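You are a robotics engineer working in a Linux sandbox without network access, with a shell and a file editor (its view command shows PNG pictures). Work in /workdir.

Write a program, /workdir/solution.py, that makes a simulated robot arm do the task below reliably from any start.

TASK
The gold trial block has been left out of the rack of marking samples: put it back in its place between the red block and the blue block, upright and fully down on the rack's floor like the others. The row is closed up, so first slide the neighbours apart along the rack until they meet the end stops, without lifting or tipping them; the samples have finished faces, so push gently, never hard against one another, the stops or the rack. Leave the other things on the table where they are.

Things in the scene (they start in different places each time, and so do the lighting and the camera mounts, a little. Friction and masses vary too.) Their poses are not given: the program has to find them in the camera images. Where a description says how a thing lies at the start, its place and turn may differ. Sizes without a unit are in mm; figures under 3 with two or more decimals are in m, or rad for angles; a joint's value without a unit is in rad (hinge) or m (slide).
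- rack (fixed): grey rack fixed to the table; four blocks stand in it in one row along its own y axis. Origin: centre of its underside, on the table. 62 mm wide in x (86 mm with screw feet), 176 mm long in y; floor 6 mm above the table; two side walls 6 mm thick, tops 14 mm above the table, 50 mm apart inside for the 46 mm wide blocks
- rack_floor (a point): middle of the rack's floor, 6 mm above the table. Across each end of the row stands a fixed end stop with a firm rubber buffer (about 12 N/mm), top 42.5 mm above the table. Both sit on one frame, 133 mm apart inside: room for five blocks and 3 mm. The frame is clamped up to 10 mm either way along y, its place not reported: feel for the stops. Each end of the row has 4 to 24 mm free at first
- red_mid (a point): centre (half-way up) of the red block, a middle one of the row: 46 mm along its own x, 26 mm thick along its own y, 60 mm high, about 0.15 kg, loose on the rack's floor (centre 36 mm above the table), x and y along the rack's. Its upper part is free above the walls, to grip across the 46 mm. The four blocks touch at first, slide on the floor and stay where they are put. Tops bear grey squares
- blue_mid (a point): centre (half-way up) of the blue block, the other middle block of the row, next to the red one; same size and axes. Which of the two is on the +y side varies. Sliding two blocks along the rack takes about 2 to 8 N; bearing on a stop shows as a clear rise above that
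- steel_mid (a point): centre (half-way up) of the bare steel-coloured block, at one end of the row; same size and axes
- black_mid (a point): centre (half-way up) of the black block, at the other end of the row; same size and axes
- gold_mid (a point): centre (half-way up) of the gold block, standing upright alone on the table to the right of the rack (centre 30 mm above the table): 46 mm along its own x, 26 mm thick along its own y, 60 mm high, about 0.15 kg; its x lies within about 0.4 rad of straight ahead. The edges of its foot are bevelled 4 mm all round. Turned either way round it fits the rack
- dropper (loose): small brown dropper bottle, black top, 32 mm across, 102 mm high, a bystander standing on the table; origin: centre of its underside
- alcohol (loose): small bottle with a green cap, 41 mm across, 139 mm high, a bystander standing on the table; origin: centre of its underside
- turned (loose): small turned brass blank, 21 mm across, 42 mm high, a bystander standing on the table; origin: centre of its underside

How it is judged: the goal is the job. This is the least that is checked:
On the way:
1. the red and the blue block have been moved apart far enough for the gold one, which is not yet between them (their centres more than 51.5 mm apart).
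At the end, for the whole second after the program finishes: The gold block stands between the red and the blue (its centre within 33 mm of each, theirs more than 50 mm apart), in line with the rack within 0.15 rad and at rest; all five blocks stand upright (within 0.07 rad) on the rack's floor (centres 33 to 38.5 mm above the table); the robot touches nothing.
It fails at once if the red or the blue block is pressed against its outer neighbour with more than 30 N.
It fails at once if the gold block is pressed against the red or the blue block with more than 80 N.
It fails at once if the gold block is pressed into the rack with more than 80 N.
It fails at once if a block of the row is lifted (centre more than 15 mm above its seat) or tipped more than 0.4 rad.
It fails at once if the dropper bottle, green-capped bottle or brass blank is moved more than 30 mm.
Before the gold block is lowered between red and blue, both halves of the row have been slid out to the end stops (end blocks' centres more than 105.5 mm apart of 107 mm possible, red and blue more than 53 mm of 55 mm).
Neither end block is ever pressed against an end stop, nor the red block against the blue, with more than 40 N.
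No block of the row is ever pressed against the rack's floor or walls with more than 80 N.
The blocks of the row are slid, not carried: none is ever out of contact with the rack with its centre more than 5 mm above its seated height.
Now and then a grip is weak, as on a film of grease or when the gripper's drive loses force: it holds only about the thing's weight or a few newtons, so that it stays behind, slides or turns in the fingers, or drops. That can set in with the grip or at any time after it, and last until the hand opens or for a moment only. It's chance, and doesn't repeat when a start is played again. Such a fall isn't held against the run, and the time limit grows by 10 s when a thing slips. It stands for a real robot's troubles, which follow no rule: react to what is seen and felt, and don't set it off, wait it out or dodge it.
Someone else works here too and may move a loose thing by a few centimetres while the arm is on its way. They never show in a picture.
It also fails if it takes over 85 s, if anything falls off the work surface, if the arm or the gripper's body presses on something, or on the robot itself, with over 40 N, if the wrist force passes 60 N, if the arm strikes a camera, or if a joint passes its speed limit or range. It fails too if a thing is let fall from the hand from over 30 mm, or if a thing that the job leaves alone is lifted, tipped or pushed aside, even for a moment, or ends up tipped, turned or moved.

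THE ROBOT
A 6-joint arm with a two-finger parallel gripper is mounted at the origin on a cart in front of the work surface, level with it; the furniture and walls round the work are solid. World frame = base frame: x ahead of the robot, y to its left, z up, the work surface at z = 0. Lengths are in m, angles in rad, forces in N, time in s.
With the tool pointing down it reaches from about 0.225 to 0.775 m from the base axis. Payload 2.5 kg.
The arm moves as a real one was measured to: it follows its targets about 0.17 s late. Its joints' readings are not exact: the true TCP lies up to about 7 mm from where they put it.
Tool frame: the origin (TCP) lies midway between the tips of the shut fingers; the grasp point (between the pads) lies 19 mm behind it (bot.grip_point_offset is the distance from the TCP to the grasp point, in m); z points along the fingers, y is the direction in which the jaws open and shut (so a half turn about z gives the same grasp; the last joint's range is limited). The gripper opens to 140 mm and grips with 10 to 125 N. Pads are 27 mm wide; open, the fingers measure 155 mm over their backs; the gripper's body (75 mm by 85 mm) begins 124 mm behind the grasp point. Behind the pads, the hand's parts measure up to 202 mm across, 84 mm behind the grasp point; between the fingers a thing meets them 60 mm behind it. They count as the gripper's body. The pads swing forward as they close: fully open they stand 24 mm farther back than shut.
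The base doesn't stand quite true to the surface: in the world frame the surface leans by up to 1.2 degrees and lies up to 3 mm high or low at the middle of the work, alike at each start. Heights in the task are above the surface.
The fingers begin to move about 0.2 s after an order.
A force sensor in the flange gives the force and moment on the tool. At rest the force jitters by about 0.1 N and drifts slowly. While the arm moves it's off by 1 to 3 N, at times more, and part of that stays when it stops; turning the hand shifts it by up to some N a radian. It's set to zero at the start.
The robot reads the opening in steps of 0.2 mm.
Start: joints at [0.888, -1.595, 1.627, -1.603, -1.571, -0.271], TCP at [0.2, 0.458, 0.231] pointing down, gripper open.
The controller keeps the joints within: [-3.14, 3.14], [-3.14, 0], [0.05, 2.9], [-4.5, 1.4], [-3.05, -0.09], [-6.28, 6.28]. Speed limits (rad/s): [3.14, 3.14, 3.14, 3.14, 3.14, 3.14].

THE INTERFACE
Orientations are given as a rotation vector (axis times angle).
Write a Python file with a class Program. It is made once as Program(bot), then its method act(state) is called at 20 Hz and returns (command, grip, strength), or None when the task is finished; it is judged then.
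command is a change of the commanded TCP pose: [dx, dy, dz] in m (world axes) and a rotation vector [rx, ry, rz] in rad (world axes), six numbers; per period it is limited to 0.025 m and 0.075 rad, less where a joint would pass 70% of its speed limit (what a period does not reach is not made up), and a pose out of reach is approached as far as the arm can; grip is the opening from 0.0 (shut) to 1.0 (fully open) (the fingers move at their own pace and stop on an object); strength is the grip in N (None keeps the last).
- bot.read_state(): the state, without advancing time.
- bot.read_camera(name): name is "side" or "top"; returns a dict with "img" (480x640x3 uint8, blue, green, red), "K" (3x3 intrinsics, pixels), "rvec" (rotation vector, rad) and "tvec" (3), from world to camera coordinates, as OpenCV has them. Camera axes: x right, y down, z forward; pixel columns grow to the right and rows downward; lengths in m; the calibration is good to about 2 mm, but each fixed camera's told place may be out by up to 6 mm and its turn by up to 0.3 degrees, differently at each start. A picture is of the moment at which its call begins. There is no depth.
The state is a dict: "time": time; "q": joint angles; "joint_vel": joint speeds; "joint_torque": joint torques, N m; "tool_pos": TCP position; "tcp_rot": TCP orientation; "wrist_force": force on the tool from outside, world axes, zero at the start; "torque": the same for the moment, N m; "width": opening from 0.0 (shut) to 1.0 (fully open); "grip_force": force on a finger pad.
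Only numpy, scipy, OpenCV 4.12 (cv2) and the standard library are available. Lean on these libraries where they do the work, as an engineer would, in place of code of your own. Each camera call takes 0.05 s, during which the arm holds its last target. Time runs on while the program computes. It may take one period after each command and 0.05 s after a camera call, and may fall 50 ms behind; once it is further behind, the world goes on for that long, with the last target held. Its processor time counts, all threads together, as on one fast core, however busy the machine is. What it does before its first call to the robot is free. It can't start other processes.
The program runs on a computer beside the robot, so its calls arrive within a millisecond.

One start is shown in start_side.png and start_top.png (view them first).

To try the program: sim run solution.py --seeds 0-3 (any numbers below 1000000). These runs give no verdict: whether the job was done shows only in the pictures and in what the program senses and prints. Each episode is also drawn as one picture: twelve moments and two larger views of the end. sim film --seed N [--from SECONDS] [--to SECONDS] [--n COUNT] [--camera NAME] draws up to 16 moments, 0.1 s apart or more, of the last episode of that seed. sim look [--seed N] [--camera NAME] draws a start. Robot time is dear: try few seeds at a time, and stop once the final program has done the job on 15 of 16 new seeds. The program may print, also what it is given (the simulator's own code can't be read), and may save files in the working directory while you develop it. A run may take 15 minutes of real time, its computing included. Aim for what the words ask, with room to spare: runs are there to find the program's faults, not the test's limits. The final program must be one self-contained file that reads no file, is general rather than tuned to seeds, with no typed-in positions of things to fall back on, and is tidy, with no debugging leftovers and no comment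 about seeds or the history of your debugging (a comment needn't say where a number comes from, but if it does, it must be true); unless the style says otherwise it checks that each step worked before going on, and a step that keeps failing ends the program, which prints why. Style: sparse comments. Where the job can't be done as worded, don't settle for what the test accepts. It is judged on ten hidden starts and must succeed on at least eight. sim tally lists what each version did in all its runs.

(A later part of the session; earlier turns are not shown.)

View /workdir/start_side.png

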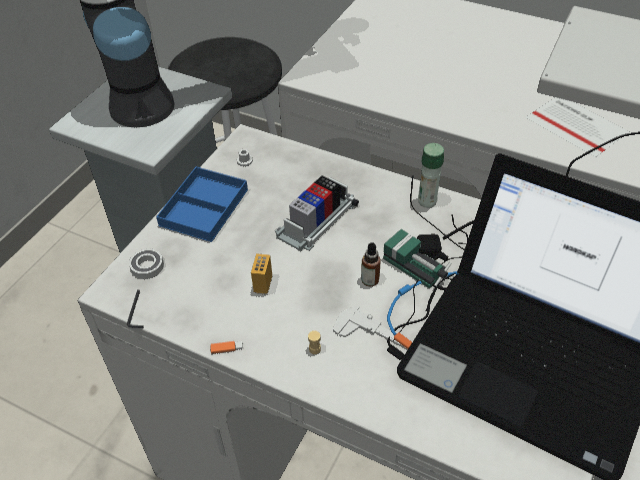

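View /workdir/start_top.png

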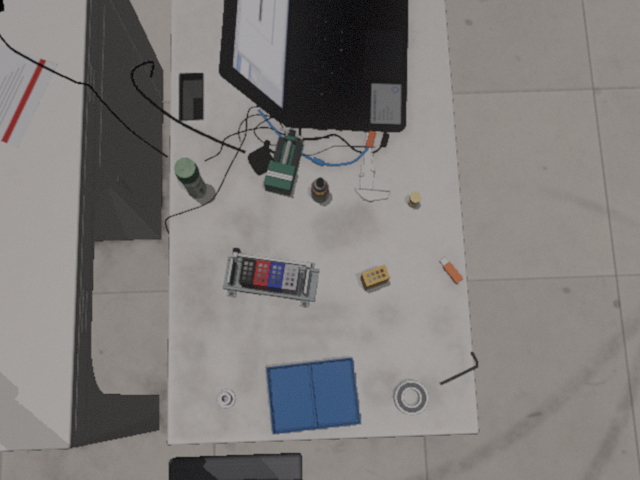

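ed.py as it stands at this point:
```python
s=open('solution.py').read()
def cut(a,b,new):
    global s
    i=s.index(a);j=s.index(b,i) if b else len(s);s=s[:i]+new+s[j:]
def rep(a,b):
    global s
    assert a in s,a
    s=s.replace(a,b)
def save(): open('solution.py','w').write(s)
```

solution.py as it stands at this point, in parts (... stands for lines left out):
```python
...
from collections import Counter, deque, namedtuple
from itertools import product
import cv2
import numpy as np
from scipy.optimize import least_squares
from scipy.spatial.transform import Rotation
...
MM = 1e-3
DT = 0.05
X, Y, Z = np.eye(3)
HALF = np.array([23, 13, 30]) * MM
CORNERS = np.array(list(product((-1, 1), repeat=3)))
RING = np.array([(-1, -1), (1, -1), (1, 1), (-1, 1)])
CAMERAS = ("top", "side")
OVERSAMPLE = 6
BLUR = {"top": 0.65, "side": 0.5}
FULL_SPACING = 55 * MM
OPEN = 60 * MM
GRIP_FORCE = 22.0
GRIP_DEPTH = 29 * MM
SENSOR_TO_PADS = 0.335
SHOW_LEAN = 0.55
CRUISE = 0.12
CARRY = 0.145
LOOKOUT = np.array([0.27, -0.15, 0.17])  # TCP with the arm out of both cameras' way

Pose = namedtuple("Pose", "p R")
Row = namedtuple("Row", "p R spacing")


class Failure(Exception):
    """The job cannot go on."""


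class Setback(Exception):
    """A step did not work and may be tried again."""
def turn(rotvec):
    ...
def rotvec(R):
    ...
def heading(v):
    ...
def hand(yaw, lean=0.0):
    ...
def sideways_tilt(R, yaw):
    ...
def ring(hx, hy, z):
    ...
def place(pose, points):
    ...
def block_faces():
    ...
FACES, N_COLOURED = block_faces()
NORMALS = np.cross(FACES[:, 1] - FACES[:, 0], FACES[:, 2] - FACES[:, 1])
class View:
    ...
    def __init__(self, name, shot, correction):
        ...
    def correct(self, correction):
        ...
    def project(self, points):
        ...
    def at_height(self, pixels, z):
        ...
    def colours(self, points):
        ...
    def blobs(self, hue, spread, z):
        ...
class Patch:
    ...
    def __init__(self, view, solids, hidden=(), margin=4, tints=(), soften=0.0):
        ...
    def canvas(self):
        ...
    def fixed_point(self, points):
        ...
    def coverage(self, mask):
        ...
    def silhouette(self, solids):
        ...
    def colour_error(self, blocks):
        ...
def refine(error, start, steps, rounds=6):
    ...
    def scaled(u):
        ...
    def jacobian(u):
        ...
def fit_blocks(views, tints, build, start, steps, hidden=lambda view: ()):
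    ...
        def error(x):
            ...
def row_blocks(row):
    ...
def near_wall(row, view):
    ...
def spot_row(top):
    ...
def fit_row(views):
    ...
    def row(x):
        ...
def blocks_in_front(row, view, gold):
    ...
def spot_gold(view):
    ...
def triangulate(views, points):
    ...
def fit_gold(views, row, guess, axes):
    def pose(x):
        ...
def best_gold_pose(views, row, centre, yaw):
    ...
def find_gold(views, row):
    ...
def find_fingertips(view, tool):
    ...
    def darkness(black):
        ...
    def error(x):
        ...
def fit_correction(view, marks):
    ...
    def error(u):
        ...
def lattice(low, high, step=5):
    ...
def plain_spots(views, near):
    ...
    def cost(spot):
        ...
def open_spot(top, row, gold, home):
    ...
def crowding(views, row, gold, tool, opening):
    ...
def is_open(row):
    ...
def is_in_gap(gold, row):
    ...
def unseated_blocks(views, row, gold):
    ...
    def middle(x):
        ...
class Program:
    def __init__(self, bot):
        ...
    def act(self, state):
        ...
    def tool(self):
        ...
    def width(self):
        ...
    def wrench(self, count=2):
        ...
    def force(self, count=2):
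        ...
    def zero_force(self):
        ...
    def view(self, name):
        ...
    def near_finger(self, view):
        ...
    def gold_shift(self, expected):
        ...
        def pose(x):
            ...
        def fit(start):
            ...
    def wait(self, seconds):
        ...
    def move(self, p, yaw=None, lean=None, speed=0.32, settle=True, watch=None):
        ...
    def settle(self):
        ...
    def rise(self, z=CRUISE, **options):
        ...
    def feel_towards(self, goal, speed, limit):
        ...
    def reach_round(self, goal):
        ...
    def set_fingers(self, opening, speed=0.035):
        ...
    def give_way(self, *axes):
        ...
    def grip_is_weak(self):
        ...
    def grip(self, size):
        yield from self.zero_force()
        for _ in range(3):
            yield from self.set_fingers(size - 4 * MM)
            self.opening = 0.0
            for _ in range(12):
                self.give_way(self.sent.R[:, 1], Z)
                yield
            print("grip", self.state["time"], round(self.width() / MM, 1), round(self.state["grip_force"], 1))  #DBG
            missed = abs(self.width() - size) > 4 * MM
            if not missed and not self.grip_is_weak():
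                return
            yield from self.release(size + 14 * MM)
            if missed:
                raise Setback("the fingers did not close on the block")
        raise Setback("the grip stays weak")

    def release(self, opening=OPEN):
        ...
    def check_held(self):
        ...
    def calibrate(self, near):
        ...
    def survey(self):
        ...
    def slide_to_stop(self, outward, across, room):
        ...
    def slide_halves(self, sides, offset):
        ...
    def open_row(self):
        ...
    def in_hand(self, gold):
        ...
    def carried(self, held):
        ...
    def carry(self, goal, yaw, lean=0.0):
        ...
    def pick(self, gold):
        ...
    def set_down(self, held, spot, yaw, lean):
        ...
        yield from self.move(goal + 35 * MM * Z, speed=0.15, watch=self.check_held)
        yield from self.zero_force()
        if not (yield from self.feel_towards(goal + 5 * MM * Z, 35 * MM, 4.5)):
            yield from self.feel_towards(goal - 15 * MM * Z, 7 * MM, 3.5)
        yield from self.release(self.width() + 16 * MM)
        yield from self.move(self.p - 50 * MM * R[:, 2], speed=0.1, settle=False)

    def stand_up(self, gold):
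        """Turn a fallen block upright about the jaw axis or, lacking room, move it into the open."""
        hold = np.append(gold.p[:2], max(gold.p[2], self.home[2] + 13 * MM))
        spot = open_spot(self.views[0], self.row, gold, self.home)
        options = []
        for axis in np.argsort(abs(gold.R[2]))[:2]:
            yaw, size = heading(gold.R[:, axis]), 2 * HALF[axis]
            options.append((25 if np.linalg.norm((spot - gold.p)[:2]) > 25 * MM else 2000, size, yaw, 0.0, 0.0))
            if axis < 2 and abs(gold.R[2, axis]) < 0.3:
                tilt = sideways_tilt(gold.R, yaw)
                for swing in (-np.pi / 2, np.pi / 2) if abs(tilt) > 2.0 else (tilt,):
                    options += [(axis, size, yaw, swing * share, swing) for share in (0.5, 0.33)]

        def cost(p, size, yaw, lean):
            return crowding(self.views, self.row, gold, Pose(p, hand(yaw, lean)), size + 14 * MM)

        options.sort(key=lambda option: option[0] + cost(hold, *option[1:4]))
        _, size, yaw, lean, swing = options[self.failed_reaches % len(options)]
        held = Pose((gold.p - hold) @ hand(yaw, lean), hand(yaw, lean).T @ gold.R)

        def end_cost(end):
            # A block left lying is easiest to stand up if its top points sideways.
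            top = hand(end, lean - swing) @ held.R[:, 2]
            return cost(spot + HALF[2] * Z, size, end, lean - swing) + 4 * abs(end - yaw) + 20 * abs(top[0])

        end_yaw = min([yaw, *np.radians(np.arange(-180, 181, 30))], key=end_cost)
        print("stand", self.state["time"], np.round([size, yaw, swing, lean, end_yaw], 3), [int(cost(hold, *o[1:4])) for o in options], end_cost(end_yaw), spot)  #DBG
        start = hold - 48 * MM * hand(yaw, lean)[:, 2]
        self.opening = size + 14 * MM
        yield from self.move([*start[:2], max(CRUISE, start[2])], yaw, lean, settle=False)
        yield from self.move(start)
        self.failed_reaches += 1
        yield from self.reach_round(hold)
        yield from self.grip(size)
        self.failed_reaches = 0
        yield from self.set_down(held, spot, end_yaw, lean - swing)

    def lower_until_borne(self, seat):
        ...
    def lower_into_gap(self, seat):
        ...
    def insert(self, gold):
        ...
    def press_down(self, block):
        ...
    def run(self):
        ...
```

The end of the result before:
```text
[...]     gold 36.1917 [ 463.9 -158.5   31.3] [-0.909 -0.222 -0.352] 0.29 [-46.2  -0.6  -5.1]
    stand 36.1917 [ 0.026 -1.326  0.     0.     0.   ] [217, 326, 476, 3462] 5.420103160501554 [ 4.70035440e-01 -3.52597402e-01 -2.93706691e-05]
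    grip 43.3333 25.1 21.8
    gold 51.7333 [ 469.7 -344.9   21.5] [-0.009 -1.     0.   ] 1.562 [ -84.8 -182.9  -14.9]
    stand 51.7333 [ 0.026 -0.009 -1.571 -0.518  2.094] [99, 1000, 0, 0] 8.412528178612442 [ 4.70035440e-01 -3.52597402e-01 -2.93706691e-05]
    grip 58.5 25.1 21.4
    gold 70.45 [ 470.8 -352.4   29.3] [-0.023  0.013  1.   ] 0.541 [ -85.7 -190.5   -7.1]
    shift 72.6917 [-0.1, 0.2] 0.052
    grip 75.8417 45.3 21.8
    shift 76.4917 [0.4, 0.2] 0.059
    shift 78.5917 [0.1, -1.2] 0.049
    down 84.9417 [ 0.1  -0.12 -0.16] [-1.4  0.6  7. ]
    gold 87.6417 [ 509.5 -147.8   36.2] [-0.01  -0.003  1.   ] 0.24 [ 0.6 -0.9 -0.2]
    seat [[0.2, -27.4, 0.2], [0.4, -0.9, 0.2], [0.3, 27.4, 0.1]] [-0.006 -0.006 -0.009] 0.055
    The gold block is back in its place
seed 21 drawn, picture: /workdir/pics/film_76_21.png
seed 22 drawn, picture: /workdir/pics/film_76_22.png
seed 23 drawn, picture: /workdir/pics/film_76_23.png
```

```bash
cd /workdir; python3 - <<'E'
from ed import *
cut("    def stand_up(","        def end_cost",'''    def stand_up(self, gold):
        """Turn a fallen block upright about the jaw axis or, lacking room, move it into the open."""
        spot = open_spot(self.views[0], self.row, gold, self.home)
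        middle = np.append(gold.p[:2], max(gold.p[2], spot[2] + 13 * MM))
        upper = middle + max(abs(gold.R[2]) @ HALF - 20 * MM, 0) * Z
        grasps = []
        for axis in np.argsort(abs(gold.R[2]))[:2]:
            yaw, size = heading(gold.R[:, axis]), 2 * HALF[axis]
            if np.linalg.norm((spot - gold.p)[:2]) > 25 * MM:
                grasps.append(Grasp(upper, size / np.linalg.norm(gold.R[:2, axis]), yaw, 0.0, 0.0))
            if axis < 2 and abs(gold.R[2, axis]) < 0.3:
                tilt = sideways_tilt(gold.R, yaw)
                for swing in (-np.pi / 2, np.pi / 2) if abs(tilt) > 2.0 else (tilt,):
                    grasps += [Grasp(middle, size, yaw, swing * share, swing) for share in (0.5, 0.33)]

        def cost(p, size, yaw, lean):
            return crowding(self.views, self.row, gold, Pose(p, hand(yaw, lean)), size + 14 * MM)

        grasps = sorted((grasp for grasp in grasps if cost(*grasp[:4]) < 400),
                        key=lambda grasp: cost(*grasp[:4]) + 25 * (grasp.swing == 0))
        if self.failed_reaches >= len(grasps):
            raise Failure("the gold block has fallen where the fingers cannot get round it")
        hold, size, yaw, lean, swing = grasps[self.failed_reaches]
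        held = Pose((gold.p - hold) @ hand(yaw, lean), hand(yaw, lean).T @ gold.R)

''')
rep('Row = namedtuple("Row", "p R spacing")\n','Row = namedtuple("Row", "p R spacing")\nGrasp = namedtuple("Grasp", "p size yaw lean swing")\n')
rep("abs(self.width() - size) > 4 * MM","abs(self.width() - size) > 6 * MM")
save()
E
cp solution.py dbg_solution.py; sed -i '/#DBG/d' solution.py; cat solution.py; python3 -m pyflakes solution.py; awk 'length>118' solution.py
```

```bash
cd /workdir; sed -n 290,560p solution.py
```

```text
"""Spread the row of samples to its end stops and seat the gold block in the gap."""
from collections import Counter, deque, namedtuple
from itertools import product

import cv2
import numpy as np
from scipy.optimize import least_squares
from scipy.spatial.transform import Rotation

cv2.setNumThreads(1)

MM = 1e-3
DT = 0.05
X, Y, Z = np.eye(3)
HALF = np.array([23, 13, 30]) * MM
CORNERS = np.array(list(product((-1, 1), repeat=3)))
RING = np.array([(-1, -1), (1, -1), (1, 1), (-1, 1)])
CAMERAS = ("top", "side")
OVERSAMPLE = 6
BLUR = {"top": 0.65, "side": 0.5}

FULL_SPACING = 55 * MM
OPEN = 60 * MM
GRIP_FORCE = 22.0
GRIP_DEPTH = 29 * MM
SENSOR_TO_PADS = 0.335
SHOW_LEAN = 0.55
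CRUISE = 0.12
CARRY = 0.145
LOOKOUT = np.array([0.27, -0.15, 0.17])  # TCP with the arm out of both cameras' way

Pose = namedtuple("Pose", "p R")
Row = namedtuple("Row", "p R spacing")
Grasp = namedtuple("Grasp", "p size yaw lean swing")


class Failure(Exception):
    """The job cannot go on."""


class Setback(Exception):
    """A step did not work and may be tried again."""


def turn(rotvec):
    return Rotation.from_rotvec(rotvec).as_matrix()


def rotvec(R):
    return Rotation.from_matrix(R).as_rotvec()


def heading(v):
    """Direction of a horizontal line, within a quarter turn of straight ahead."""
    return (np.arctan2(v[1], v[0]) + np.pi / 2) % np.pi - np.pi / 2


def hand(yaw, lean=0.0):
    """Tool pointing down, jaws along yaw, leaning about the jaw axis (positive: to the left)."""
    return turn(yaw * Z) @ turn(-lean * X) @ np.column_stack([Y, X, -Z])


def sideways_tilt(R, yaw):
    """How far a block leans about the horizontal axis along yaw, signed as in hand()."""
    _, left, up = R[:, 2] @ turn(yaw * Z)
    return np.arctan2(left, up)


def ring(hx, hy, z):
    return np.column_stack([RING * (hx, hy), np.full(4, z)]) * MM


def place(pose, points):
    return pose.p + points @ pose.R.T


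# ---------------------------------------------------------------- vision

def block_faces():
    top, waist, foot = ring(23, 13, 30), ring(23, 13, -26), ring(19, 9, -30)
    faces = [top, foot[::-1]]
    for low, high in ((waist, top), (foot, waist)):
        faces += [np.array([low[i - 1], low[i], high[i], high[i - 1]]) for i in range(4)]
    squares = [ring(2.8, 2.8, 30) + np.array([9 * i, 4.5 * j, 0]) * MM
               for i in (-1.5, -0.5, 0.5, 1.5) for j in (-1, 1)]
    return np.array(faces + squares), len(faces)


FACES, N_COLOURED = block_faces()
NORMALS = np.cross(FACES[:, 1] - FACES[:, 0], FACES[:, 2] - FACES[:, 1])


class View:
    """One picture, with the camera's pose corrected to agree with the arm."""

    def __init__(self, name, shot, correction):
        self.name, self.K = name, shot["K"]
        self.told_R = turn(shot["rvec"])
        self.told_eye = -self.told_R.T @ shot["tvec"]
        self.correct(correction)
        img = shot["img"].astype(np.float32)
        sample = img[120:400:4, 170:450:4].reshape(-1, 3)
        level = sample.min(axis=1)
        white = np.median(sample[level >= np.median(level)], axis=0)
        self.img = img / white

    def correct(self, correction):
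        self.eye = self.told_eye + correction[:3]
        self.R = self.told_R @ turn(correction[3:])

    def project(self, points):
        h = (points - self.eye) @ (self.K @ self.R).T
        return h[..., :2] / h[..., 2:]

    def at_height(self, pixels, z):
        rays = np.insert(np.asarray(pixels, float), 2, 1, axis=-1) @ np.linalg.inv(self.K @ self.R).T
        return self.eye + rays * (z - self.eye[2]) / rays[..., 2:]

    def colours(self, points):
        u, v = np.clip(self.project(points).round().astype(int), 0, np.array(self.img.shape[1::-1]) - 1).T
        return self.img[v, u]

    def blobs(self, hue, spread, z):
        """(area, centre, yaw of the long side) of the patches of one hue, largest first."""
        h, s, v = cv2.split(cv2.cvtColor(self.img, cv2.COLOR_BGR2HSV))
        mask = (abs((h - hue + 180) % 360 - 180) < spread) & (s > 0.3) & (s * v > 0.13)
        mask = cv2.morphologyEx(mask.astype(np.uint8), cv2.MORPH_CLOSE, np.ones((3, 3)))
        found = []
        for contour in cv2.findContours(mask, cv2.RETR_EXTERNAL, cv2.CHAIN_APPROX_SIMPLE)[0]:
            if cv2.contourArea(contour) > 60:
                outline = self.at_height(cv2.convexHull(contour)[:, 0], z)[:, :2].astype(np.float32)
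                centre, (a, b), angle = cv2.minAreaRect(outline / np.float32(MM))
                found.append((cv2.contourArea(outline), np.append(np.array(centre) * MM, z),
                              np.radians(angle + 90 * (b > a))))
        return sorted(found, key=lambda blob: -blob[0])


class Patch:
    """The pixels round some convex solids, less those that other solids may hide."""

    def __init__(self, view, solids, hidden=(), margin=4, tints=(), soften=0.0):
        self.view, self.blur = view, np.hypot(BLUR[view.name], soften)
        uv = view.project(np.vstack(solids))
        limit = np.array(view.img.shape[1::-1])
        self.low = np.clip(uv.min(axis=0).astype(int) - margin - 1, 0, limit - 2)
        high = np.clip(uv.max(axis=0).astype(int) + margin + 3, self.low + 2, limit)
        self.img = view.img[self.low[1]:high[1], self.low[0]:high[0]]
        self.shape = np.array(self.img.shape[:2])
        disc = cv2.getStructuringElement(cv2.MORPH_ELLIPSE, (2 * margin + 1,) * 2)
        self.used = (cv2.dilate(self.silhouette(solids), disc) > 0.5) & (self.silhouette(hidden) < 0.2)
        b, g, r = cv2.split(self.img)
        maps = {"red": r - g - np.maximum(g - b, 0), "blue": b - g - np.maximum(g - r, 0),
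                "gold": np.minimum(r, g) - b}
        if tints and "gold" not in tints:
            self.used &= cv2.dilate(maps["gold"], np.ones((3, 3))) < 0.1
        self.tints = np.array([cv2.GaussianBlur(np.maximum(maps[tint], 0), (0, 0), soften + 0.01)[self.used]
                               for tint in tints]).T

    def canvas(self):
        return np.zeros(self.shape * OVERSAMPLE, np.uint8)

    def fixed_point(self, points):
        uv = (self.view.project(points) - self.low + 0.5) * OVERSAMPLE - 0.5
        return np.round(uv * 16).astype(np.int32)

    def coverage(self, mask):
        small = cv2.resize(mask, tuple(self.shape[::-1]), interpolation=cv2.INTER_AREA)
        return cv2.GaussianBlur(small.astype(np.float32) / 255, (0, 0), self.blur)

    def silhouette(self, solids):
        canvas = self.canvas()
        for solid in solids:
            cv2.fillConvexPoly(canvas, cv2.convexHull(self.fixed_point(solid)), 255, shift=4)
        return self.coverage(canvas)

    def colour_error(self, blocks):
        """Misfit of (pose, coloured) blocks; each face takes whatever colour suits it best."""
        labels, count = self.canvas(), 0
        eyes = [(self.view.eye - pose.p) @ pose.R for pose, _ in blocks]
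        for i in np.argsort([-abs(eye[1]) for eye in eyes]):
            pose, coloured = blocks[i]
            quads = self.fixed_point(place(pose, FACES))
            for k in np.flatnonzero(((eyes[i] - FACES[:, 0]) * NORMALS).sum(axis=1) > 0):
                painted = bool(coloured and k < N_COLOURED)
                count += painted
                cv2.fillConvexPoly(labels, quads[k], count * painted, shift=4)
        A = np.column_stack([self.coverage(cv2.inRange(labels, k, k))[self.used]
                             for k in range(1, count + 1)])
        colours = np.linalg.solve(A.T @ A + 0.1 * np.eye(count), A.T @ self.tints)
        return (A @ colours - self.tints).ravel()


def refine(error, start, steps, rounds=6):
    """Least squares, differentiated over steps larger than the drawing's grain."""
    steps = np.asarray(steps)

    def scaled(u):
        return error(start + u * steps)

    def jacobian(u):
        return np.column_stack([(scaled(u + d) - scaled(u - d)) / 2 for d in np.eye(len(u))])

    origin = np.full(len(steps), 5.0)
    fit = least_squares(lambda u: scaled(u - origin), origin, lambda u: jacobian(u - origin),
                        max_nfev=rounds, ftol=3e-3)
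    return start + (fit.x - origin) * steps


def fit_blocks(views, tints, build, start, steps, hidden=lambda view: ()):
    """Fit the parameters of build(); also returns the share of the colour left unexplained."""
    x = np.asarray(start, float)
    for margin, soften in ((10, 2.0), (3, 0.0)):
        solids = [place(pose, CORNERS * HALF) for pose, coloured in build(x) if coloured]
        patches = [Patch(view, solids, hidden(view), margin, tints, soften) for view in views]

        def error(x):
            blocks = build(x)
            return np.concatenate([patch.colour_error(blocks) for patch in patches])

        x = refine(error, x, np.multiply(steps, 1 + soften / 2))
    misfit = max((np.sum(patch.colour_error(build(x)) ** 2) + 1) / (np.sum(patch.tints ** 2) + 1)
                 for patch in patches)
    return x, misfit


def row_blocks(row):
    return [(Pose(row.p + side * (row.spacing / 2 + k * 2 * HALF[1]) * row.R[:, 1], row.R), k == 0)
            for side in (-1, 1) for k in (0, 1)]


def near_wall(row, view):
    side = np.sign((view.eye - row.p) @ row.R[:, 0])
    return place(row, (CORNERS * (8, 88, 9) + (side * 31, 0, -27)) * MM)


def spot_row(top):
    z = 56 * MM
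    reds, blues = ([centre for area, centre, _ in top.blobs(hue, spread, z) if 6e-4 < area < 3e-3]
                   for hue, spread in ((358, 12), (232, 12)))
    pairs = [(r, b) for r, b in product(reds, blues) if 15 * MM < np.linalg.norm(r - b) < 70 * MM]
    if not pairs:
        raise Failure("the red and blue blocks are not in sight")
    red, blue = pairs[0]
    middle = top.at_height(top.project((red + blue) / 2), 40 * MM) - 4 * MM * Z
    return Row(middle, turn(heading(np.cross(red - blue, Z)) * Z), np.linalg.norm(red - blue))


def fit_row(views):
    guess = spot_row(views[0])

    def row(x):
        return Row(x[:3], guess.R @ turn(x[3] * Z), x[4])

    x, misfit = fit_blocks(views, ("red", "blue"), lambda x: row_blocks(row(x)), [*guess.p, 0, guess.spacing],
                           [0.7 * MM] * 3 + [0.02, MM], lambda view: [near_wall(guess, view)])
    return row(x) if misfit < 0.3 else None


def blocks_in_front(row, view, gold):
    """The blocks of the row that stand between a camera and the gold block."""
    front = []
    for block, _ in row_blocks(row):
        corners = (place(gold, CORNERS * HALF) - block.p) @ block.R
        gaps = np.array([corners.min(axis=0), -corners.max(axis=0)]) - HALF
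        side, axis = np.unravel_index(gaps.argmax(), gaps.shape)
        if (1 - 2 * side) * (view.eye - block.p) @ block.R[:, axis] < HALF[axis]:
            front.append(place(block, CORNERS * HALF))
    return front


def spot_gold(view):
    return [(centre, yaw) for area, centre, yaw in view.blobs(44, 16, HALF[2]) if 6.5e-4 < area < 9e-3]


def triangulate(views, points):
    """Where the views' rays through the given points meet, and by how much they miss."""
    a, b = (point - view.eye for view, point in zip(views, points))
    s, t = np.linalg.lstsq(np.column_stack([a, -b]), views[1].eye - views[0].eye, rcond=None)[0]
    first, second = views[0].eye + s * a, views[1].eye + t * b
    return (first + second) / 2, np.linalg.norm(first - second)


def fit_gold(views, row, guess, axes):
    def pose(x):
        return Pose(x[:3], turn(x[3:] @ np.array(axes)) @ guess.R)

    x, misfit = fit_blocks(views, ("gold",), lambda x: [(pose(x), True)], [*guess.p] + [0] * len(axes),
                           [0.7 * MM] * 3 + [0.03] * len(axes), lambda view: blocks_in_front(row, view, guess))
    return pose(x), misfit


def best_gold_pose(views, row, centre, yaw):
    """Try the ways the block may stand or lie near a sighting; returns the pose and its misfit."""
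    standing = [(Pose(centre, turn((yaw + across) * Z)), (X, Y, Z)) for across in (0, np.pi / 2)]
    if np.linalg.norm(centre - row.p) < 45 * MM:
        standing[:0] = [(Pose(row.p + up * MM * Z, row.R), row.R.T[1:]) for up in (0, 15, 30)]
    fits = []
    for guess, axes in standing:
        fits.append(fit_gold(views, row, guess, axes))
        if fits[-1][1] < (0.15 if is_in_gap(fits[-1][0], row) else 0.09):
            return fits[-1]
    fallen = [turn(np.pi * X)] + [turn(end * np.pi / 2 * Y) @ turn(roll * Z)
                                  for end in (-1, 1) for roll in (0, np.pi / 2)]
    fits += [fit_gold(views, row, Pose(centre, turn((yaw + across) * Z) @ R), (Z,))
             for R in fallen for across in (0, np.pi / 2)]
    fits.sort(key=lambda fit: fit[1])
    askew = [fit_gold(views, row, pose, (X, Y, Z)) for pose, _ in fits[:3]]
    return min(fits[:1] + [(pose, misfit + 0.02) for pose, misfit in askew], key=lambda fit: fit[1])


def find_gold(views, row):
    top = views[0]
    above, aside = map(spot_gold, views)
    if not above:
        raise Setback("the gold block is not in sight")
    sightings = [(*triangulate(views, (a, b)), yaw) for (a, yaw), (b, _) in product(above, aside)]
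    sightings = [(centre, yaw) for centre, miss, yaw in sightings if miss < 20 * MM and -0.01 < centre[2] < 0.12]
    pose, misfit = best_gold_pose(views, row, *(sightings or above)[0])
    if misfit > 0.2 and np.any(abs((pose.p - row.p) @ row.R[:, :2]) > (50 * MM, 100 * MM)):
        # Something may stand before the side camera: go by the top one, with the block on the table.
        flat, flat_misfit = best_gold_pose([top], row, *above[0])
        if flat_misfit < 0.12:
            z = row.p[2] - 36 * MM + abs(flat.R[2]) @ HALF
            return Pose(top.at_height(top.project(flat.p), z), flat.R)
    if misfit > 0.35:
        raise Setback("cannot make out how the gold block lies")
    return pose


def find_fingertips(view, tool):
    """Pixel of the TCP, from the outline of the shut, black fingers; None if it is not clear."""
    tips = place(tool, np.vstack([ring(12.5, 6.7, 0.5), ring(13.3, 7.4, -33)]))
    fingers = [tips, place(tool, np.vstack([ring(9, 11, -33), ring(9, 15, -60)]))]
    patch = Patch(view, fingers, margin=20)
    grey = patch.img.max(axis=2)

    def darkness(black):
        backdrop = np.maximum(cv2.dilate(grey, np.ones((3, 3))), black + 0.2)
        near_black = cv2.erode(grey, np.ones((3, 3))) < black + 0.12
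        return (np.clip((backdrop - grey) / (backdrop - black), 0, 1) * near_black).astype(np.float32)

    knuckles = place(tool, (CORNERS * (18, 40, 30) - (0, 0, 88)) * MM)
    used = (cv2.dilate(patch.silhouette([tips]), np.ones((9, 9))) > 0.5) & (patch.silhouette([knuckles]) < 0.5)
    reach = 12
    inner = np.s_[reach:-reach, reach:-reach]
    outline = patch.silhouette(fingers)
    scores = cv2.matchTemplate(darkness(np.percentile(grey, 10)), outline[inner], cv2.TM_SQDIFF,
                               mask=used[inner].astype(np.float32))
    shift = np.array(cv2.minMaxLoc(scores)[2]) - reach
    used, outline = (np.roll(mask, shift[::-1], axis=(0, 1)) for mask in (used, outline))
    dark = darkness(np.median(grey[used & (outline > 0.99)]))
< truncated lines 352-648 >
            else:
                for name, view in views.items():
                    self.marks[name].append((p, view.project(p) + np.mean(shifts[name], axis=0)))
                    self.corrections[name] = fit_correction(view, self.marks[name])
                return
        raise Failure("the cameras do not show the fingertips clearly")

    def survey(self):
        """Draw the arm out of the pictures and measure the row."""
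        yield from self.rise()
        yield from self.move(LOOKOUT, 0.0, 0.0)
        for _ in range(3):
            self.views = [self.view(name) for name in CAMERAS]
            self.row = fit_row(self.views)
            if self.row:
                return
            yield from self.wait(0.3)
        raise Failure("the red and blue blocks do not stand in a row")

    # ------------------------------------------------------------ the row

    def slide_to_stop(self, outward, across, room):
        """Returns the distance slid, or None if no stop was felt."""
        start, loads = self.p.copy(), []
        while (self.p - start) @ outward < room + 7 * MM:
            if self.grip_is_weak():
                self.p = self.tool().p
                yield from self.release()
                yield from self.grip(2 * HALF[0])
            self.p = self.p + outward * 7 * MM * DT
            self.give_way(across, Z)
            yield
            loads.append(-self.force(1) @ outward)
            sliding = np.median(loads[6:-8]) if len(loads) > 16 else 4.5
            if loads[-1] > np.clip(sliding + 6.0, 9.0, 14.0):
                break
        else:
            return None
        # Unload the buffer, or it would throw the blocks back on release.
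        self.p = self.tool().p
        yield from self.wait(0.3)
        for _ in range(20):
            load = -self.force() @ outward
            if load < 3.5:
                break
            self.p = self.p - outward * min(0.25 * load, 2.5) * MM * DT
            yield
        return (self.tool().p - start) @ outward

    def slide_halves(self, sides, offset):
        """Slide the given halves outwards; returns where the hand felt each middle block come to its stop."""
        row, ends = self.row, {}
        across, along = row.R[:, 0], row.R[:, 1]
        self.opening = OPEN
        for side in sides:
            block = row.p + side * along * row.spacing / 2
            hold = block + side * along * offset + (HALF[2] - GRIP_DEPTH) * Z
            if self.p[2] > hold[2] + GRIP_DEPTH:
                yield from self.move([*hold[:2], CRUISE], heading(across), 0.0, settle=False)
                yield from self.move(hold + (GRIP_DEPTH + 7 * MM) * Z)
                yield from self.reach_round(hold)
            else:
                yield from self.move(hold, speed=0.08)
            yield from self.grip(2 * HALF[0])
            room = min(FULL_SPACING - np.linalg.norm(block - ends.get(-side, 2 * row.p - block)), 24 * MM)
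            distance = yield from self.slide_to_stop(side * along, across, room)
            if distance is not None:
                ends[side] = block + side * along * distance
            self.holds[side] = self.p.copy()
            yield from self.release()
        return ends

    def open_row(self):
        # The pads are wider than a block: held outwards of its centre, they also keep the end block square.
        sides, offset = (1, -1), 5 * MM
        for _ in range(5):
            try:
                ends = yield from self.slide_halves(sides, offset)
            except Setback as setback:
                print(f"Trying again: {setback}")
                ends = {}
            if len(ends) == 2 and abs(np.linalg.norm(ends[1] - ends[-1]) - FULL_SPACING) < 1.2 * MM:
                return
            yield from self.survey()
            row = self.row
            if is_open(row):
                return
            print("Trying again: the row is not open to its stops")
            slipped = [side for side in sides if side not in ends
                       or side * (ends[side] - row.p) @ row.R[:, 1] > row.spacing / 2 + 1.5 * MM]
            if slipped:
                sides, offset = slipped, 5 * MM
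            elif offset > 0 and row.spacing > 32 * MM:
                # There may be a gap within a half, which closes only if the end block is not held.
                offset = -2.5 * MM
            else:
                sides, offset = (1, -1), 5 * MM
        raise Failure("the row does not open to its end stops")

    # ------------------------------------------------------------ the gold block

    def in_hand(self, gold):
        tool = self.tool()
        return Pose((gold.p - tool.p) @ tool.R * (1, 0, 1), tool.R.T @ gold.R)

    def carried(self, held):
        tool = self.tool()
        return Pose(place(tool, held.p), tool.R @ held.R)

    def carry(self, goal, yaw, lean=0.0):
        yield from self.rise(CARRY, speed=0.15, watch=self.check_held)
        yield from self.move([*goal[:2], self.p[2]], yaw, lean, 0.25, watch=self.check_held)

    def pick(self, gold):
        hold = gold.p + (HALF[2] - GRIP_DEPTH) * Z
        above = hold + (GRIP_DEPTH + 8 * MM) * Z
        self.opening = OPEN
        yield from self.move([*hold[:2], max(CRUISE, above[2])], heading(gold.R[:, 0]), 0.0, settle=False)
        yield from self.move(above)
        confirmed = self.doubted is not None and np.linalg.norm(gold.p - self.doubted) < 1.5 * MM
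        if not confirmed and not self.gold_shift(gold)[1]:
            self.doubted = gold.p
            raise Setback("the gold block has been moved")
        yield from self.reach_round(hold)
        yield from self.grip(2 * HALF[0])
        held = self.in_hand(gold)
        yield from self.move(self.p + 10 * MM * Z, speed=0.03)
        seen, _ = self.gold_shift(self.carried(held))
        if self.grip_is_weak() or seen and seen.p[2] < gold.p[2] + 6 * MM:
            yield from self.feel_towards(self.p - 10 * MM * Z, 8 * MM, 4.0)
            yield from self.release()
            raise Setback("the gold block did not come up with the hand")
        return held

    def set_down(self, held, spot, yaw, lean):
        R = hand(yaw, lean)
        lowest = (place(held, CORNERS * HALF) @ R.T)[:, 2].min()
        goal = spot - np.append((R @ held.p)[:2], lowest)
        yield from self.carry(goal, yaw, lean)
        yield from self.move(goal + 35 * MM * Z, speed=0.15, watch=self.check_held)
        yield from self.zero_force()
        if not (yield from self.feel_towards(goal + 5 * MM * Z, 35 * MM, 4.5)):
            yield from self.feel_towards(goal - 15 * MM * Z, 7 * MM, 3.5)
        yield from self.release(self.width() + 16 * MM)
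        yield from self.move(self.p - 50 * MM * R[:, 2], speed=0.1, settle=False)

    def stand_up(self, gold):
        """Turn a fallen block upright about the jaw axis or, lacking room, move it into the open."""
        spot = open_spot(self.views[0], self.row, gold, self.home)
        middle = np.append(gold.p[:2], max(gold.p[2], spot[2] + 13 * MM))
        upper = middle + max(abs(gold.R[2]) @ HALF - 20 * MM, 0) * Z
        grasps = []
        for axis in np.argsort(abs(gold.R[2]))[:2]:
            yaw, size = heading(gold.R[:, axis]), 2 * HALF[axis]
            if np.linalg.norm((spot - gold.p)[:2]) > 25 * MM:
                grasps.append(Grasp(upper, size / np.linalg.norm(gold.R[:2, axis]), yaw, 0.0, 0.0))
            if axis < 2 and abs(gold.R[2, axis]) < 0.3:
                tilt = sideways_tilt(gold.R, yaw)
                for swing in (-np.pi / 2, np.pi / 2) if abs(tilt) > 2.0 else (tilt,):
                    grasps += [Grasp(middle, size, yaw, swing * share, swing) for share in (0.5, 0.33)]

        def cost(p, size, yaw, lean):
            return crowding(self.views, self.row, gold, Pose(p, hand(yaw, lean)), size + 14 * MM)

        grasps = sorted((grasp for grasp in grasps if cost(*grasp[:4]) < 400),
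                        key=lambda grasp: cost(*grasp[:4]) + 25 * (grasp.swing == 0))
        if self.failed_reaches >= len(grasps):
            raise Failure("the gold block has fallen where the fingers cannot get round it")
        hold, size, yaw, lean, swing = grasps[self.failed_reaches]
        held = Pose((gold.p - hold) @ hand(yaw, lean), hand(yaw, lean).T @ gold.R)

        def end_cost(end):
            # A block left lying is easiest to stand up if its top points sideways.
            top = hand(end, lean - swing) @ held.R[:, 2]
            return cost(spot + HALF[2] * Z, size, end, lean - swing) + 4 * abs(end - yaw) + 20 * abs(top[0])

        end_yaw = min([yaw, *np.radians(np.arange(-180, 181, 30))], key=end_cost)
        start = hold - 48 * MM * hand(yaw, lean)[:, 2]
        self.opening = size + 14 * MM
        yield from self.move([*start[:2], max(CRUISE, start[2])], yaw, lean, settle=False)
        yield from self.move(start)
        self.failed_reaches += 1
        yield from self.reach_round(hold)
        yield from self.grip(size)
        self.failed_reaches = 0
        yield from self.set_down(held, spot, end_yaw, lean - swing)

    def lower_until_borne(self, seat):
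        """Go down, giving way sideways, slowly where the foot, the pads or the floor may touch."""
        across, along = self.row.R[:, 0], self.row.R[:, 1]
        ledges = ((2 * HALF[2] - 5 * MM, 2 * HALF[2]), (GRIP_DEPTH - 3 * MM, GRIP_DEPTH - MM), (-1, 4 * MM))
        pressed, clearance = 0, 0.0
        while pressed < 25 and self.p[2] > seat[2] - 7 * MM:
            force, height = self.force(), self.p[2] - seat[2]
            if force[2] > 6.0 and self.tool().p[2] < seat[2] + (5 if pressed > 3 else 2) * MM:
                break
            if force[2] > 3.0:
                speed = max(0.4 * (8.0 - force[2]), -4)
            else:
                speed = 6 if any(low < height < high + 3 * MM for low, high in ledges) else 28
            if force[2] > 16.0:
                self.p = np.append(self.p[:2], self.tool().p[2])
            self.p = self.p - speed * MM * DT * Z
            self.give_way(across, along)
            # Having brushed a neighbour, go on towards the middle of the gap.
            if abs(force @ along) > 0.5 and height > GRIP_DEPTH:
                clearance = np.sign(force @ along) * 0.5 * MM
            step = np.clip(clearance, -2 * MM * DT, 2 * MM * DT)
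            self.p, clearance = self.p + step * along, clearance - step
            pressed += force[2] > 6.0
            yield
            self.check_held()

    def lower_into_gap(self, seat):
        """Returns whether the block got down to the rack's floor."""
        yield from self.zero_force()
        for nudge in (0.0, 1.3, -2.6, 3.9, -5.2):
            if nudge:
                yield from self.move(self.p + 3 * MM * Z, speed=0.02, settle=False)
                yield from self.wait(0.2)
                yield from self.move(self.p + nudge * MM * self.row.R[:, 1], speed=0.01, settle=False)
            yield from self.lower_until_borne(seat)
            if self.tool().p[2] < seat[2] + 5 * MM or self.gold_shift(Pose(self.row.p, self.row.R))[1]:
                return True
        return False

    def insert(self, gold):
        row = self.row
        across, yaw = row.R[:, 0], heading(row.R[:, 0])
        held = yield from self.pick(gold)
        seat = row.p - hand(yaw) @ held.p
        # Where the hand held the neighbours gives the row's centre line better than the cameras do.
        seat += across * ((np.mean(list(self.holds.values()), axis=0) - seat) @ across)
        yield from self.carry(seat, yaw)
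        seen, square = self.gold_shift(self.carried(held))
        if square:
            yield from self.move(seat + (2 * HALF[2] + 12 * MM) * Z, speed=0.08, watch=self.check_held)
            if (yield from self.lower_into_gap(seat)):
                yield from self.release()
                return
            yield from self.rise(seat[2] + 2 * HALF[2], speed=0.05)
            yield from self.carry(seat, yaw)
            seen, _ = self.gold_shift(self.carried(held))
        held = self.in_hand(seen) if seen else held
        yield from self.set_down(held, open_spot(self.views[0], row, gold, self.home), yaw,
                                 -sideways_tilt(hand(yaw) @ held.R, yaw))
        raise Setback("the gold block stuck in the gap" if square else "the gold block shifted in the fingers")

    def press_down(self, block):
        """Press lightly on the high side of a block's top with the shut fingertips."""
        self.presses += 1
        if self.presses > 2:
            raise Failure("a block does not go down to the rack's floor")
        print("Pressing down a block that stands proud")
        top = place(block, np.array([np.clip(150 * block.R[2, 0], -12, 12), 0, 30]) * MM)
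        self.opening = 0.0
        yield from self.move([*top[:2], CARRY], heading(block.R[:, 0]), 0.0, settle=False)
        yield from self.move(top + 6 * MM * Z)
        yield from self.zero_force()
        yield from self.feel_towards(np.append(top[:2], self.row.p[2] + HALF[2] - 5 * MM), 6 * MM, 8.0)

    # ------------------------------------------------------------ the job

    def run(self):
        self.views = [self.view(name) for name in CAMERAS]
        sightings = spot_gold(self.views[0])
        if not sightings:
            raise Failure("the gold block is not in sight")
        yield from self.calibrate(spot_row(self.views[0]).p)
        for view in self.views:
            view.correct(self.corrections[view.name])
        self.row = fit_row(self.views)
        if not self.row:
            yield from self.survey()
        yield from self.open_row()
        yield from self.calibrate(sightings[0][0])

        setbacks = Counter()
        for _ in range(9):
            yield from self.survey()
            try:
                gold = find_gold(self.views, self.row)
                if self.home is None:
                    self.home = gold.p - HALF[np.argmax(abs(gold.R[2]))] * Z
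                if is_in_gap(gold, self.row):
                    unseated = unseated_blocks(self.views, self.row, gold)
                    if not unseated:
                        print("The gold block is back in its place")
                        return
                    yield from self.press_down(max(unseated, key=lambda block: block.p[2]))
                elif gold.R[2, 2] < np.cos(0.12):
                    yield from self.stand_up(gold)
                elif is_open(self.row) or np.linalg.norm((gold.p - self.row.p)[:2]) < 70 * MM:
                    yield from self.insert(gold)
                else:
                    yield from self.open_row()
            except Setback as setback:
                setbacks[str(setback)] += 1
                if setbacks[str(setback)] > 3:
                    raise Failure(f"{setback}, again and again") from None
                print(f"Trying again: {setback}")
        raise Failure("the gold block is still not seated after many tries")
```

```text


def best_gold_pose(views, row, centre, yaw):
    """Try the ways the block may stand or lie near a sighting; returns the pose and its misfit."""
    standing = [(Pose(centre, turn((yaw + across) * Z)), (X, Y, Z)) for across in (0, np.pi / 2)]
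    if np.linalg.norm(centre - row.p) < 45 * MM:
        standing[:0] = [(Pose(row.p + up * MM * Z, row.R), row.R.T[1:]) for up in (0, 15, 30)]
    fits = []
    for guess, axes in standing:
        fits.append(fit_gold(views, row, guess, axes))
        if fits[-1][1] < (0.15 if is_in_gap(fits[-1][0], row) else 0.09):
            return fits[-1]
    fallen = [turn(np.pi * X)] + [turn(end * np.pi / 2 * Y) @ turn(roll * Z)
                                  for end in (-1, 1) for roll in (0, np.pi / 2)]
    fits += [fit_gold(views, row, Pose(centre, turn((yaw + across) * Z) @ R), (Z,))
             for R in fallen for across in (0, np.pi / 2)]
    fits.sort(key=lambda fit: fit[1])
    askew = [fit_gold(views, row, pose, (X, Y, Z)) for pose, _ in fits[:3]]
    return min(fits[:1] + [(pose, misfit + 0.02) for pose, misfit in askew], key=lambda fit: fit[1])


def find_gold(views, row):
    top = views[0]
    above, aside = map(spot_gold, views)
    if not above:
        raise Setback("the gold block is not in sight")
    sightings = [(*triangulate(views, (a, b)), yaw) for (a, yaw), (b, _) in product(above, aside)]
    sightings = [(centre, yaw) for centre, miss, yaw in sightings if miss < 20 * MM and -0.01 < centre[2] < 0.12]
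    pose, misfit = best_gold_pose(views, row, *(sightings or above)[0])
    if misfit > 0.2 and np.any(abs((pose.p - row.p) @ row.R[:, :2]) > (50 * MM, 100 * MM)):
        # Something may stand before the side camera: go by the top one, with the block on the table.
        flat, flat_misfit = best_gold_pose([top], row, *above[0])
        if flat_misfit < 0.12:
            z = row.p[2] - 36 * MM + abs(flat.R[2]) @ HALF
            return Pose(top.at_height(top.project(flat.p), z), flat.R)
    if misfit > 0.35:
        raise Setback("cannot make out how the gold block lies")
    return pose


def find_fingertips(view, tool):
    """Pixel of the TCP, from the outline of the shut, black fingers; None if it is not clear."""
    tips = place(tool, np.vstack([ring(12.5, 6.7, 0.5), ring(13.3, 7.4, -33)]))
    fingers = [tips, place(tool, np.vstack([ring(9, 11, -33), ring(9, 15, -60)]))]
    patch = Patch(view, fingers, margin=20)
    grey = patch.img.max(axis=2)

    def darkness(black):
        backdrop = np.maximum(cv2.dilate(grey, np.ones((3, 3))), black + 0.2)
        near_black = cv2.erode(grey, np.ones((3, 3))) < black + 0.12
        return (np.clip((backdrop - grey) / (backdrop - black), 0, 1) * near_black).astype(np.float32)

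    knuckles = place(tool, (CORNERS * (18, 40, 30) - (0, 0, 88)) * MM)
    used = (cv2.dilate(patch.silhouette([tips]), np.ones((9, 9))) > 0.5) & (patch.silhouette([knuckles]) < 0.5)
    reach = 12
    inner = np.s_[reach:-reach, reach:-reach]
    outline = patch.silhouette(fingers)
    scores = cv2.matchTemplate(darkness(np.percentile(grey, 10)), outline[inner], cv2.TM_SQDIFF,
                               mask=used[inner].astype(np.float32))
    shift = np.array(cv2.minMaxLoc(scores)[2]) - reach
    used, outline = (np.roll(mask, shift[::-1], axis=(0, 1)) for mask in (used, outline))
    dark = darkness(np.median(grey[used & (outline > 0.99)]))
    per_pixel = view.R[:2] * ((tool.p - view.eye) @ view.R[2]) / view.K[0, 0]

    def error(x):
        return (patch.silhouette([part + x @ per_pixel for part in fingers]) - dark)[used].astype(float)

    shift = refine(error, shift, [0.4, 0.4])
    return view.project(tool.p) + shift if np.std(error(shift)) < 0.2 else None


def fit_correction(view, marks):
    """Smallest change of a camera's pose that puts known points on their pixels."""
    points, pixels = map(np.array, zip(*marks))
    scale = np.repeat([8 * MM, 0.006], 3)

    def error(u):
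        view.correct(u * scale)
        return np.append((view.project(points) - pixels) / 0.1, u)

    return least_squares(error, np.zeros(6)).x * scale


def lattice(low, high, step=5):
    axes = [np.arange(a, b + 1, step) for a, b in zip(low, high)]
    return np.stack(np.meshgrid(*axes), axis=-1).reshape(-1, 3) * MM


def plain_spots(views, near):
    """Places near a point where both cameras would see the fingers against a light backdrop, best first."""
    spots = np.append(near[:2], CRUISE) + lattice((-105, -75, 0), (0, 75, 0), 15)
    surround = lattice((-20, -25, -10), (20, 25, 25))

    def cost(spot):
        dark = sum(np.mean(view.colours(spot + surround).max(axis=1) < 0.5) for view in views)
        return np.linalg.norm((spot - near)[:2]) + dark

    return sorted(spots[np.linalg.norm(spots[:, :2], axis=1) < 0.68], key=cost)


def open_spot(top, row, gold, home):
    """The place on the table near home that lies farthest from the rack and from other things."""
    ground = home + lattice((-200, -200, 0), (200, 200, 0), 8)
    colours = top.colours(ground)
    things = (colours.max(axis=1) < 0.45) | (np.ptp(colours, axis=1) > 0.13)
    things &= np.linalg.norm(ground - top.at_height(top.project(gold.p), home[2]), axis=1) > 48 * MM
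    things |= np.all(abs((ground - row.p) @ row.R[:, :2]) < (45 * MM, 95 * MM), axis=1)
    # Towards the rack, that is to the left, the table is known to go on.
    spots = home + lattice((-100, 0, 0), (100, 100, 0), 10)
    room = np.linalg.norm(spots[:, None] - ground[things], axis=2).min(axis=1, initial=0.1)
    return spots[np.argmax(room - 0.3 * abs(np.linalg.norm(spots[:, :2], axis=1) - 0.58))]


def crowding(views, row, gold, tool, opening):
    """How much of the room a hand pose needs is taken by the rack or by things seen in both views."""
    half = np.vstack([lattice((-15, opening / 2 / MM, -60), (15, opening / 2 / MM + 10, 0)),
                      lattice((-25, 0, -140), (25, 80, -65)), lattice((-45, 0, -240), (45, 50, -140))])
    points = place(tool, np.vstack([half, half * (1, -1, 1)]))
    x, y, z = ((points - row.p) @ row.R / MM).T
    rack = (abs(x) < 26) & (abs(y) < 78) & (z < 32) | (abs(x) < 46) & (abs(y) < 100) & (z < -16)
    beneath = views[0].at_height(views[0].project(points), gold.p[2])
    things = np.any(abs((beneath - gold.p) @ gold.R) > HALF + 8 * MM, axis=1)
    for view in views:
        colours = view.colours(points)
        things &= (colours.max(axis=1) < 0.35) | (np.ptp(colours, axis=1) > 0.13)
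    wrist_reach = np.linalg.norm(place(tool, -0.44 * Z)[:2])
    return np.sum(rack | things) + 1000 * (not 0.3 < wrist_reach < 0.8)


def is_open(row):
    return row.spacing > FULL_SPACING - 1.2 * MM


def is_in_gap(gold, row):
    offset = (gold.p - row.p) @ row.R
    return (np.all(abs(offset) < np.array([5, 6, 45]) * MM) and gold.R[2, 2] > np.cos(0.2)
            and abs(gold.R[:, 0] @ row.R[:, 1]) < 0.12)


def unseated_blocks(views, row, gold):
    """Those of the three middle blocks that stand higher than the others or lean."""
    (left, _), end, (right, _), other_end = row_blocks(row)

    def middle(x):
        return [Pose(values[:3], row.R @ turn(values[3] * Y)) for values in x.reshape(3, 4)]

    x, _ = fit_blocks(views, ("red", "blue", "gold"), lambda x: [end, other_end] + [(b, True) for b in middle(x)],
                      np.ravel([[*block.p, 0] for block in (left, gold, right)]),
                      [0.7 * MM, 0.7 * MM, 0.7 * MM, 0.03] * 3, lambda view: [near_wall(row, view)])
    heights, tilts = x[2::4], x[3::4]
    return [block for block, height, tilt in zip(middle(x), heights, tilts)
            if height > heights.min() + 2 * MM or abs(tilt - np.median(tilts)) > 0.06]


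class Program:
    def __init__(self, bot):
        self.bot = bot
        self.state = bot.read_state()
        self.sent = self.tool()
        self.p, self.yaw, self.lean = self.sent.p.copy(), heading(self.sent.R[:, 1]), 0.0
        self.opening = self.width()
        self.wrenches = deque(maxlen=6)
        self.tare = np.zeros(6)
        self.marks = {name: [] for name in CAMERAS}
        self.corrections = {name: np.zeros(6) for name in CAMERAS}
        self.views = self.row = self.home = self.doubted = None
        self.holds = {}
        self.failed_reaches = self.presses = 0
        self.job = self.run()

    def act(self, state):
        self.state = state
        self.wrenches.append(np.append(state["wrist_force"], state["torque"]))
        try:
            next(self.job)
        except StopIteration:
            return None
        except Failure as failure:
            print(f"Stopped: {failure}")
            return None
        shift, spin = self.p - self.sent.p, rotvec(hand(self.yaw, self.lean) @ self.sent.R.T)
        command = np.append(shift, spin) / max(1, np.linalg.norm(shift) / 0.0245, np.linalg.norm(spin) / 0.073)
        self.sent = Pose(self.sent.p + command[:3], turn(command[3:]) @ self.sent.R)
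        return command, float(np.clip(self.opening / 0.14, 0, 1)), GRIP_FORCE

    # ------------------------------------------------------------ senses

    def tool(self):
        state = self.bot.read_state()
        return Pose(np.array(state["tool_pos"]), turn(state["tcp_rot"]))

    def width(self):
        return self.state["width"] * 0.14

    def wrench(self, count=2):
        return np.mean(list(self.wrenches)[-count:], axis=0) - self.tare

    def force(self, count=2):
        """Force on the fingers; its sideways part is read from the moment, which is less noisy."""
        wrench, axis = self.wrench(count), self.sent.R[:, 2]
        return (wrench[:3] @ axis) * axis + np.cross(wrench[3:], axis) / SENSOR_TO_PADS

    def zero_force(self):
        yield from self.wait(0.25)
        self.tare = np.mean(self.wrenches, axis=0)

    def view(self, name):
        return View(name, self.bot.read_camera(name), self.corrections[name])

    def near_finger(self, view):
        tool, inside = self.tool(), self.width() / 2 / MM
        mirror = np.array([1, np.sign((view.eye - tool.p) @ tool.R[:, 1]), 1]) * MM
        return [place(tool, (CORNERS * (15, 7, 35) + (0, inside + 5, -34)) * mirror),
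                place(tool, (CORNERS * (20, 27, 45) + (0, inside + 20, -110)) * mirror)]

    def gold_shift(self, expected):
        """The gold block as the side camera sees it past the fingers, and whether it is as expected."""
        view, jaws = self.view("side"), self.tool().R[:, 1]
        sideways = np.cross(expected.p - view.eye, Z)
        sideways /= np.linalg.norm(sideways)

        hidden = self.near_finger(view) + blocks_in_front(self.row, view, expected)

        def pose(x):
            return Pose(expected.p + x[0] * sideways + x[1] * Z, turn(sum(x[2:]) * jaws) @ expected.R)

        def fit(start):
            return fit_blocks([view], ("gold",), lambda x: [(pose(x), True)], start,
                              [0.7 * MM, MM, 0.03][:len(start)], lambda _: hidden)

        x, misfit = fit([0, 0])
        if misfit > 0.12:
            # One view hardly tells a tilt from a slide, so either must explain the picture much better.
            other = min(map(fit, ([0, -10 * MM], [0, -22 * MM], [*x, 0])), key=lambda result: result[1])
            if other[1] < 0.6 * misfit:
                x, misfit = other
        if misfit > 0.5:
            return None, False
        return pose(x), bool(np.all(abs(x) < (3 * MM, 5.5 * MM, 0.07)[:len(x)]))

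    # ------------------------------------------------------------ motions

    def wait(self, seconds):
        for _ in range(round(seconds / DT)):
            yield

    def move(self, p, yaw=None, lean=None, speed=0.32, settle=True, watch=None):
        start = np.array([*self.p, self.yaw, self.lean])
        change = np.array([*p, self.yaw if yaw is None else yaw, self.lean if lean is None else lean]) - start
        distance, angle = np.linalg.norm(change[:3]), np.linalg.norm(change[3:])
        duration = max(distance / speed, np.sqrt(distance / 0.25), angle / 0.97, np.sqrt(angle), DT)
        for u in np.linspace(0, 1, int(np.ceil(duration / DT)) + 1)[1:]:
            now = start + change * u * u * (3 - 2 * u)
            self.p, self.yaw, self.lean = now[:3], now[3], now[4]
            yield
            if watch:
                watch()
        if settle:
            yield from self.settle()

    def settle(self):
        for _ in range(3):
            for _ in range(20):
                yield
                tool = self.tool()
                if (np.linalg.norm(tool.p - self.p) < 0.25 * MM
                        and np.linalg.norm(rotvec(tool.R @ self.sent.R.T)) < 0.004):
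                    return
            # The controller drops whatever it clips, so ask again for what is missing.
            self.sent = tool
        raise Failure("the arm does not reach its target")
```

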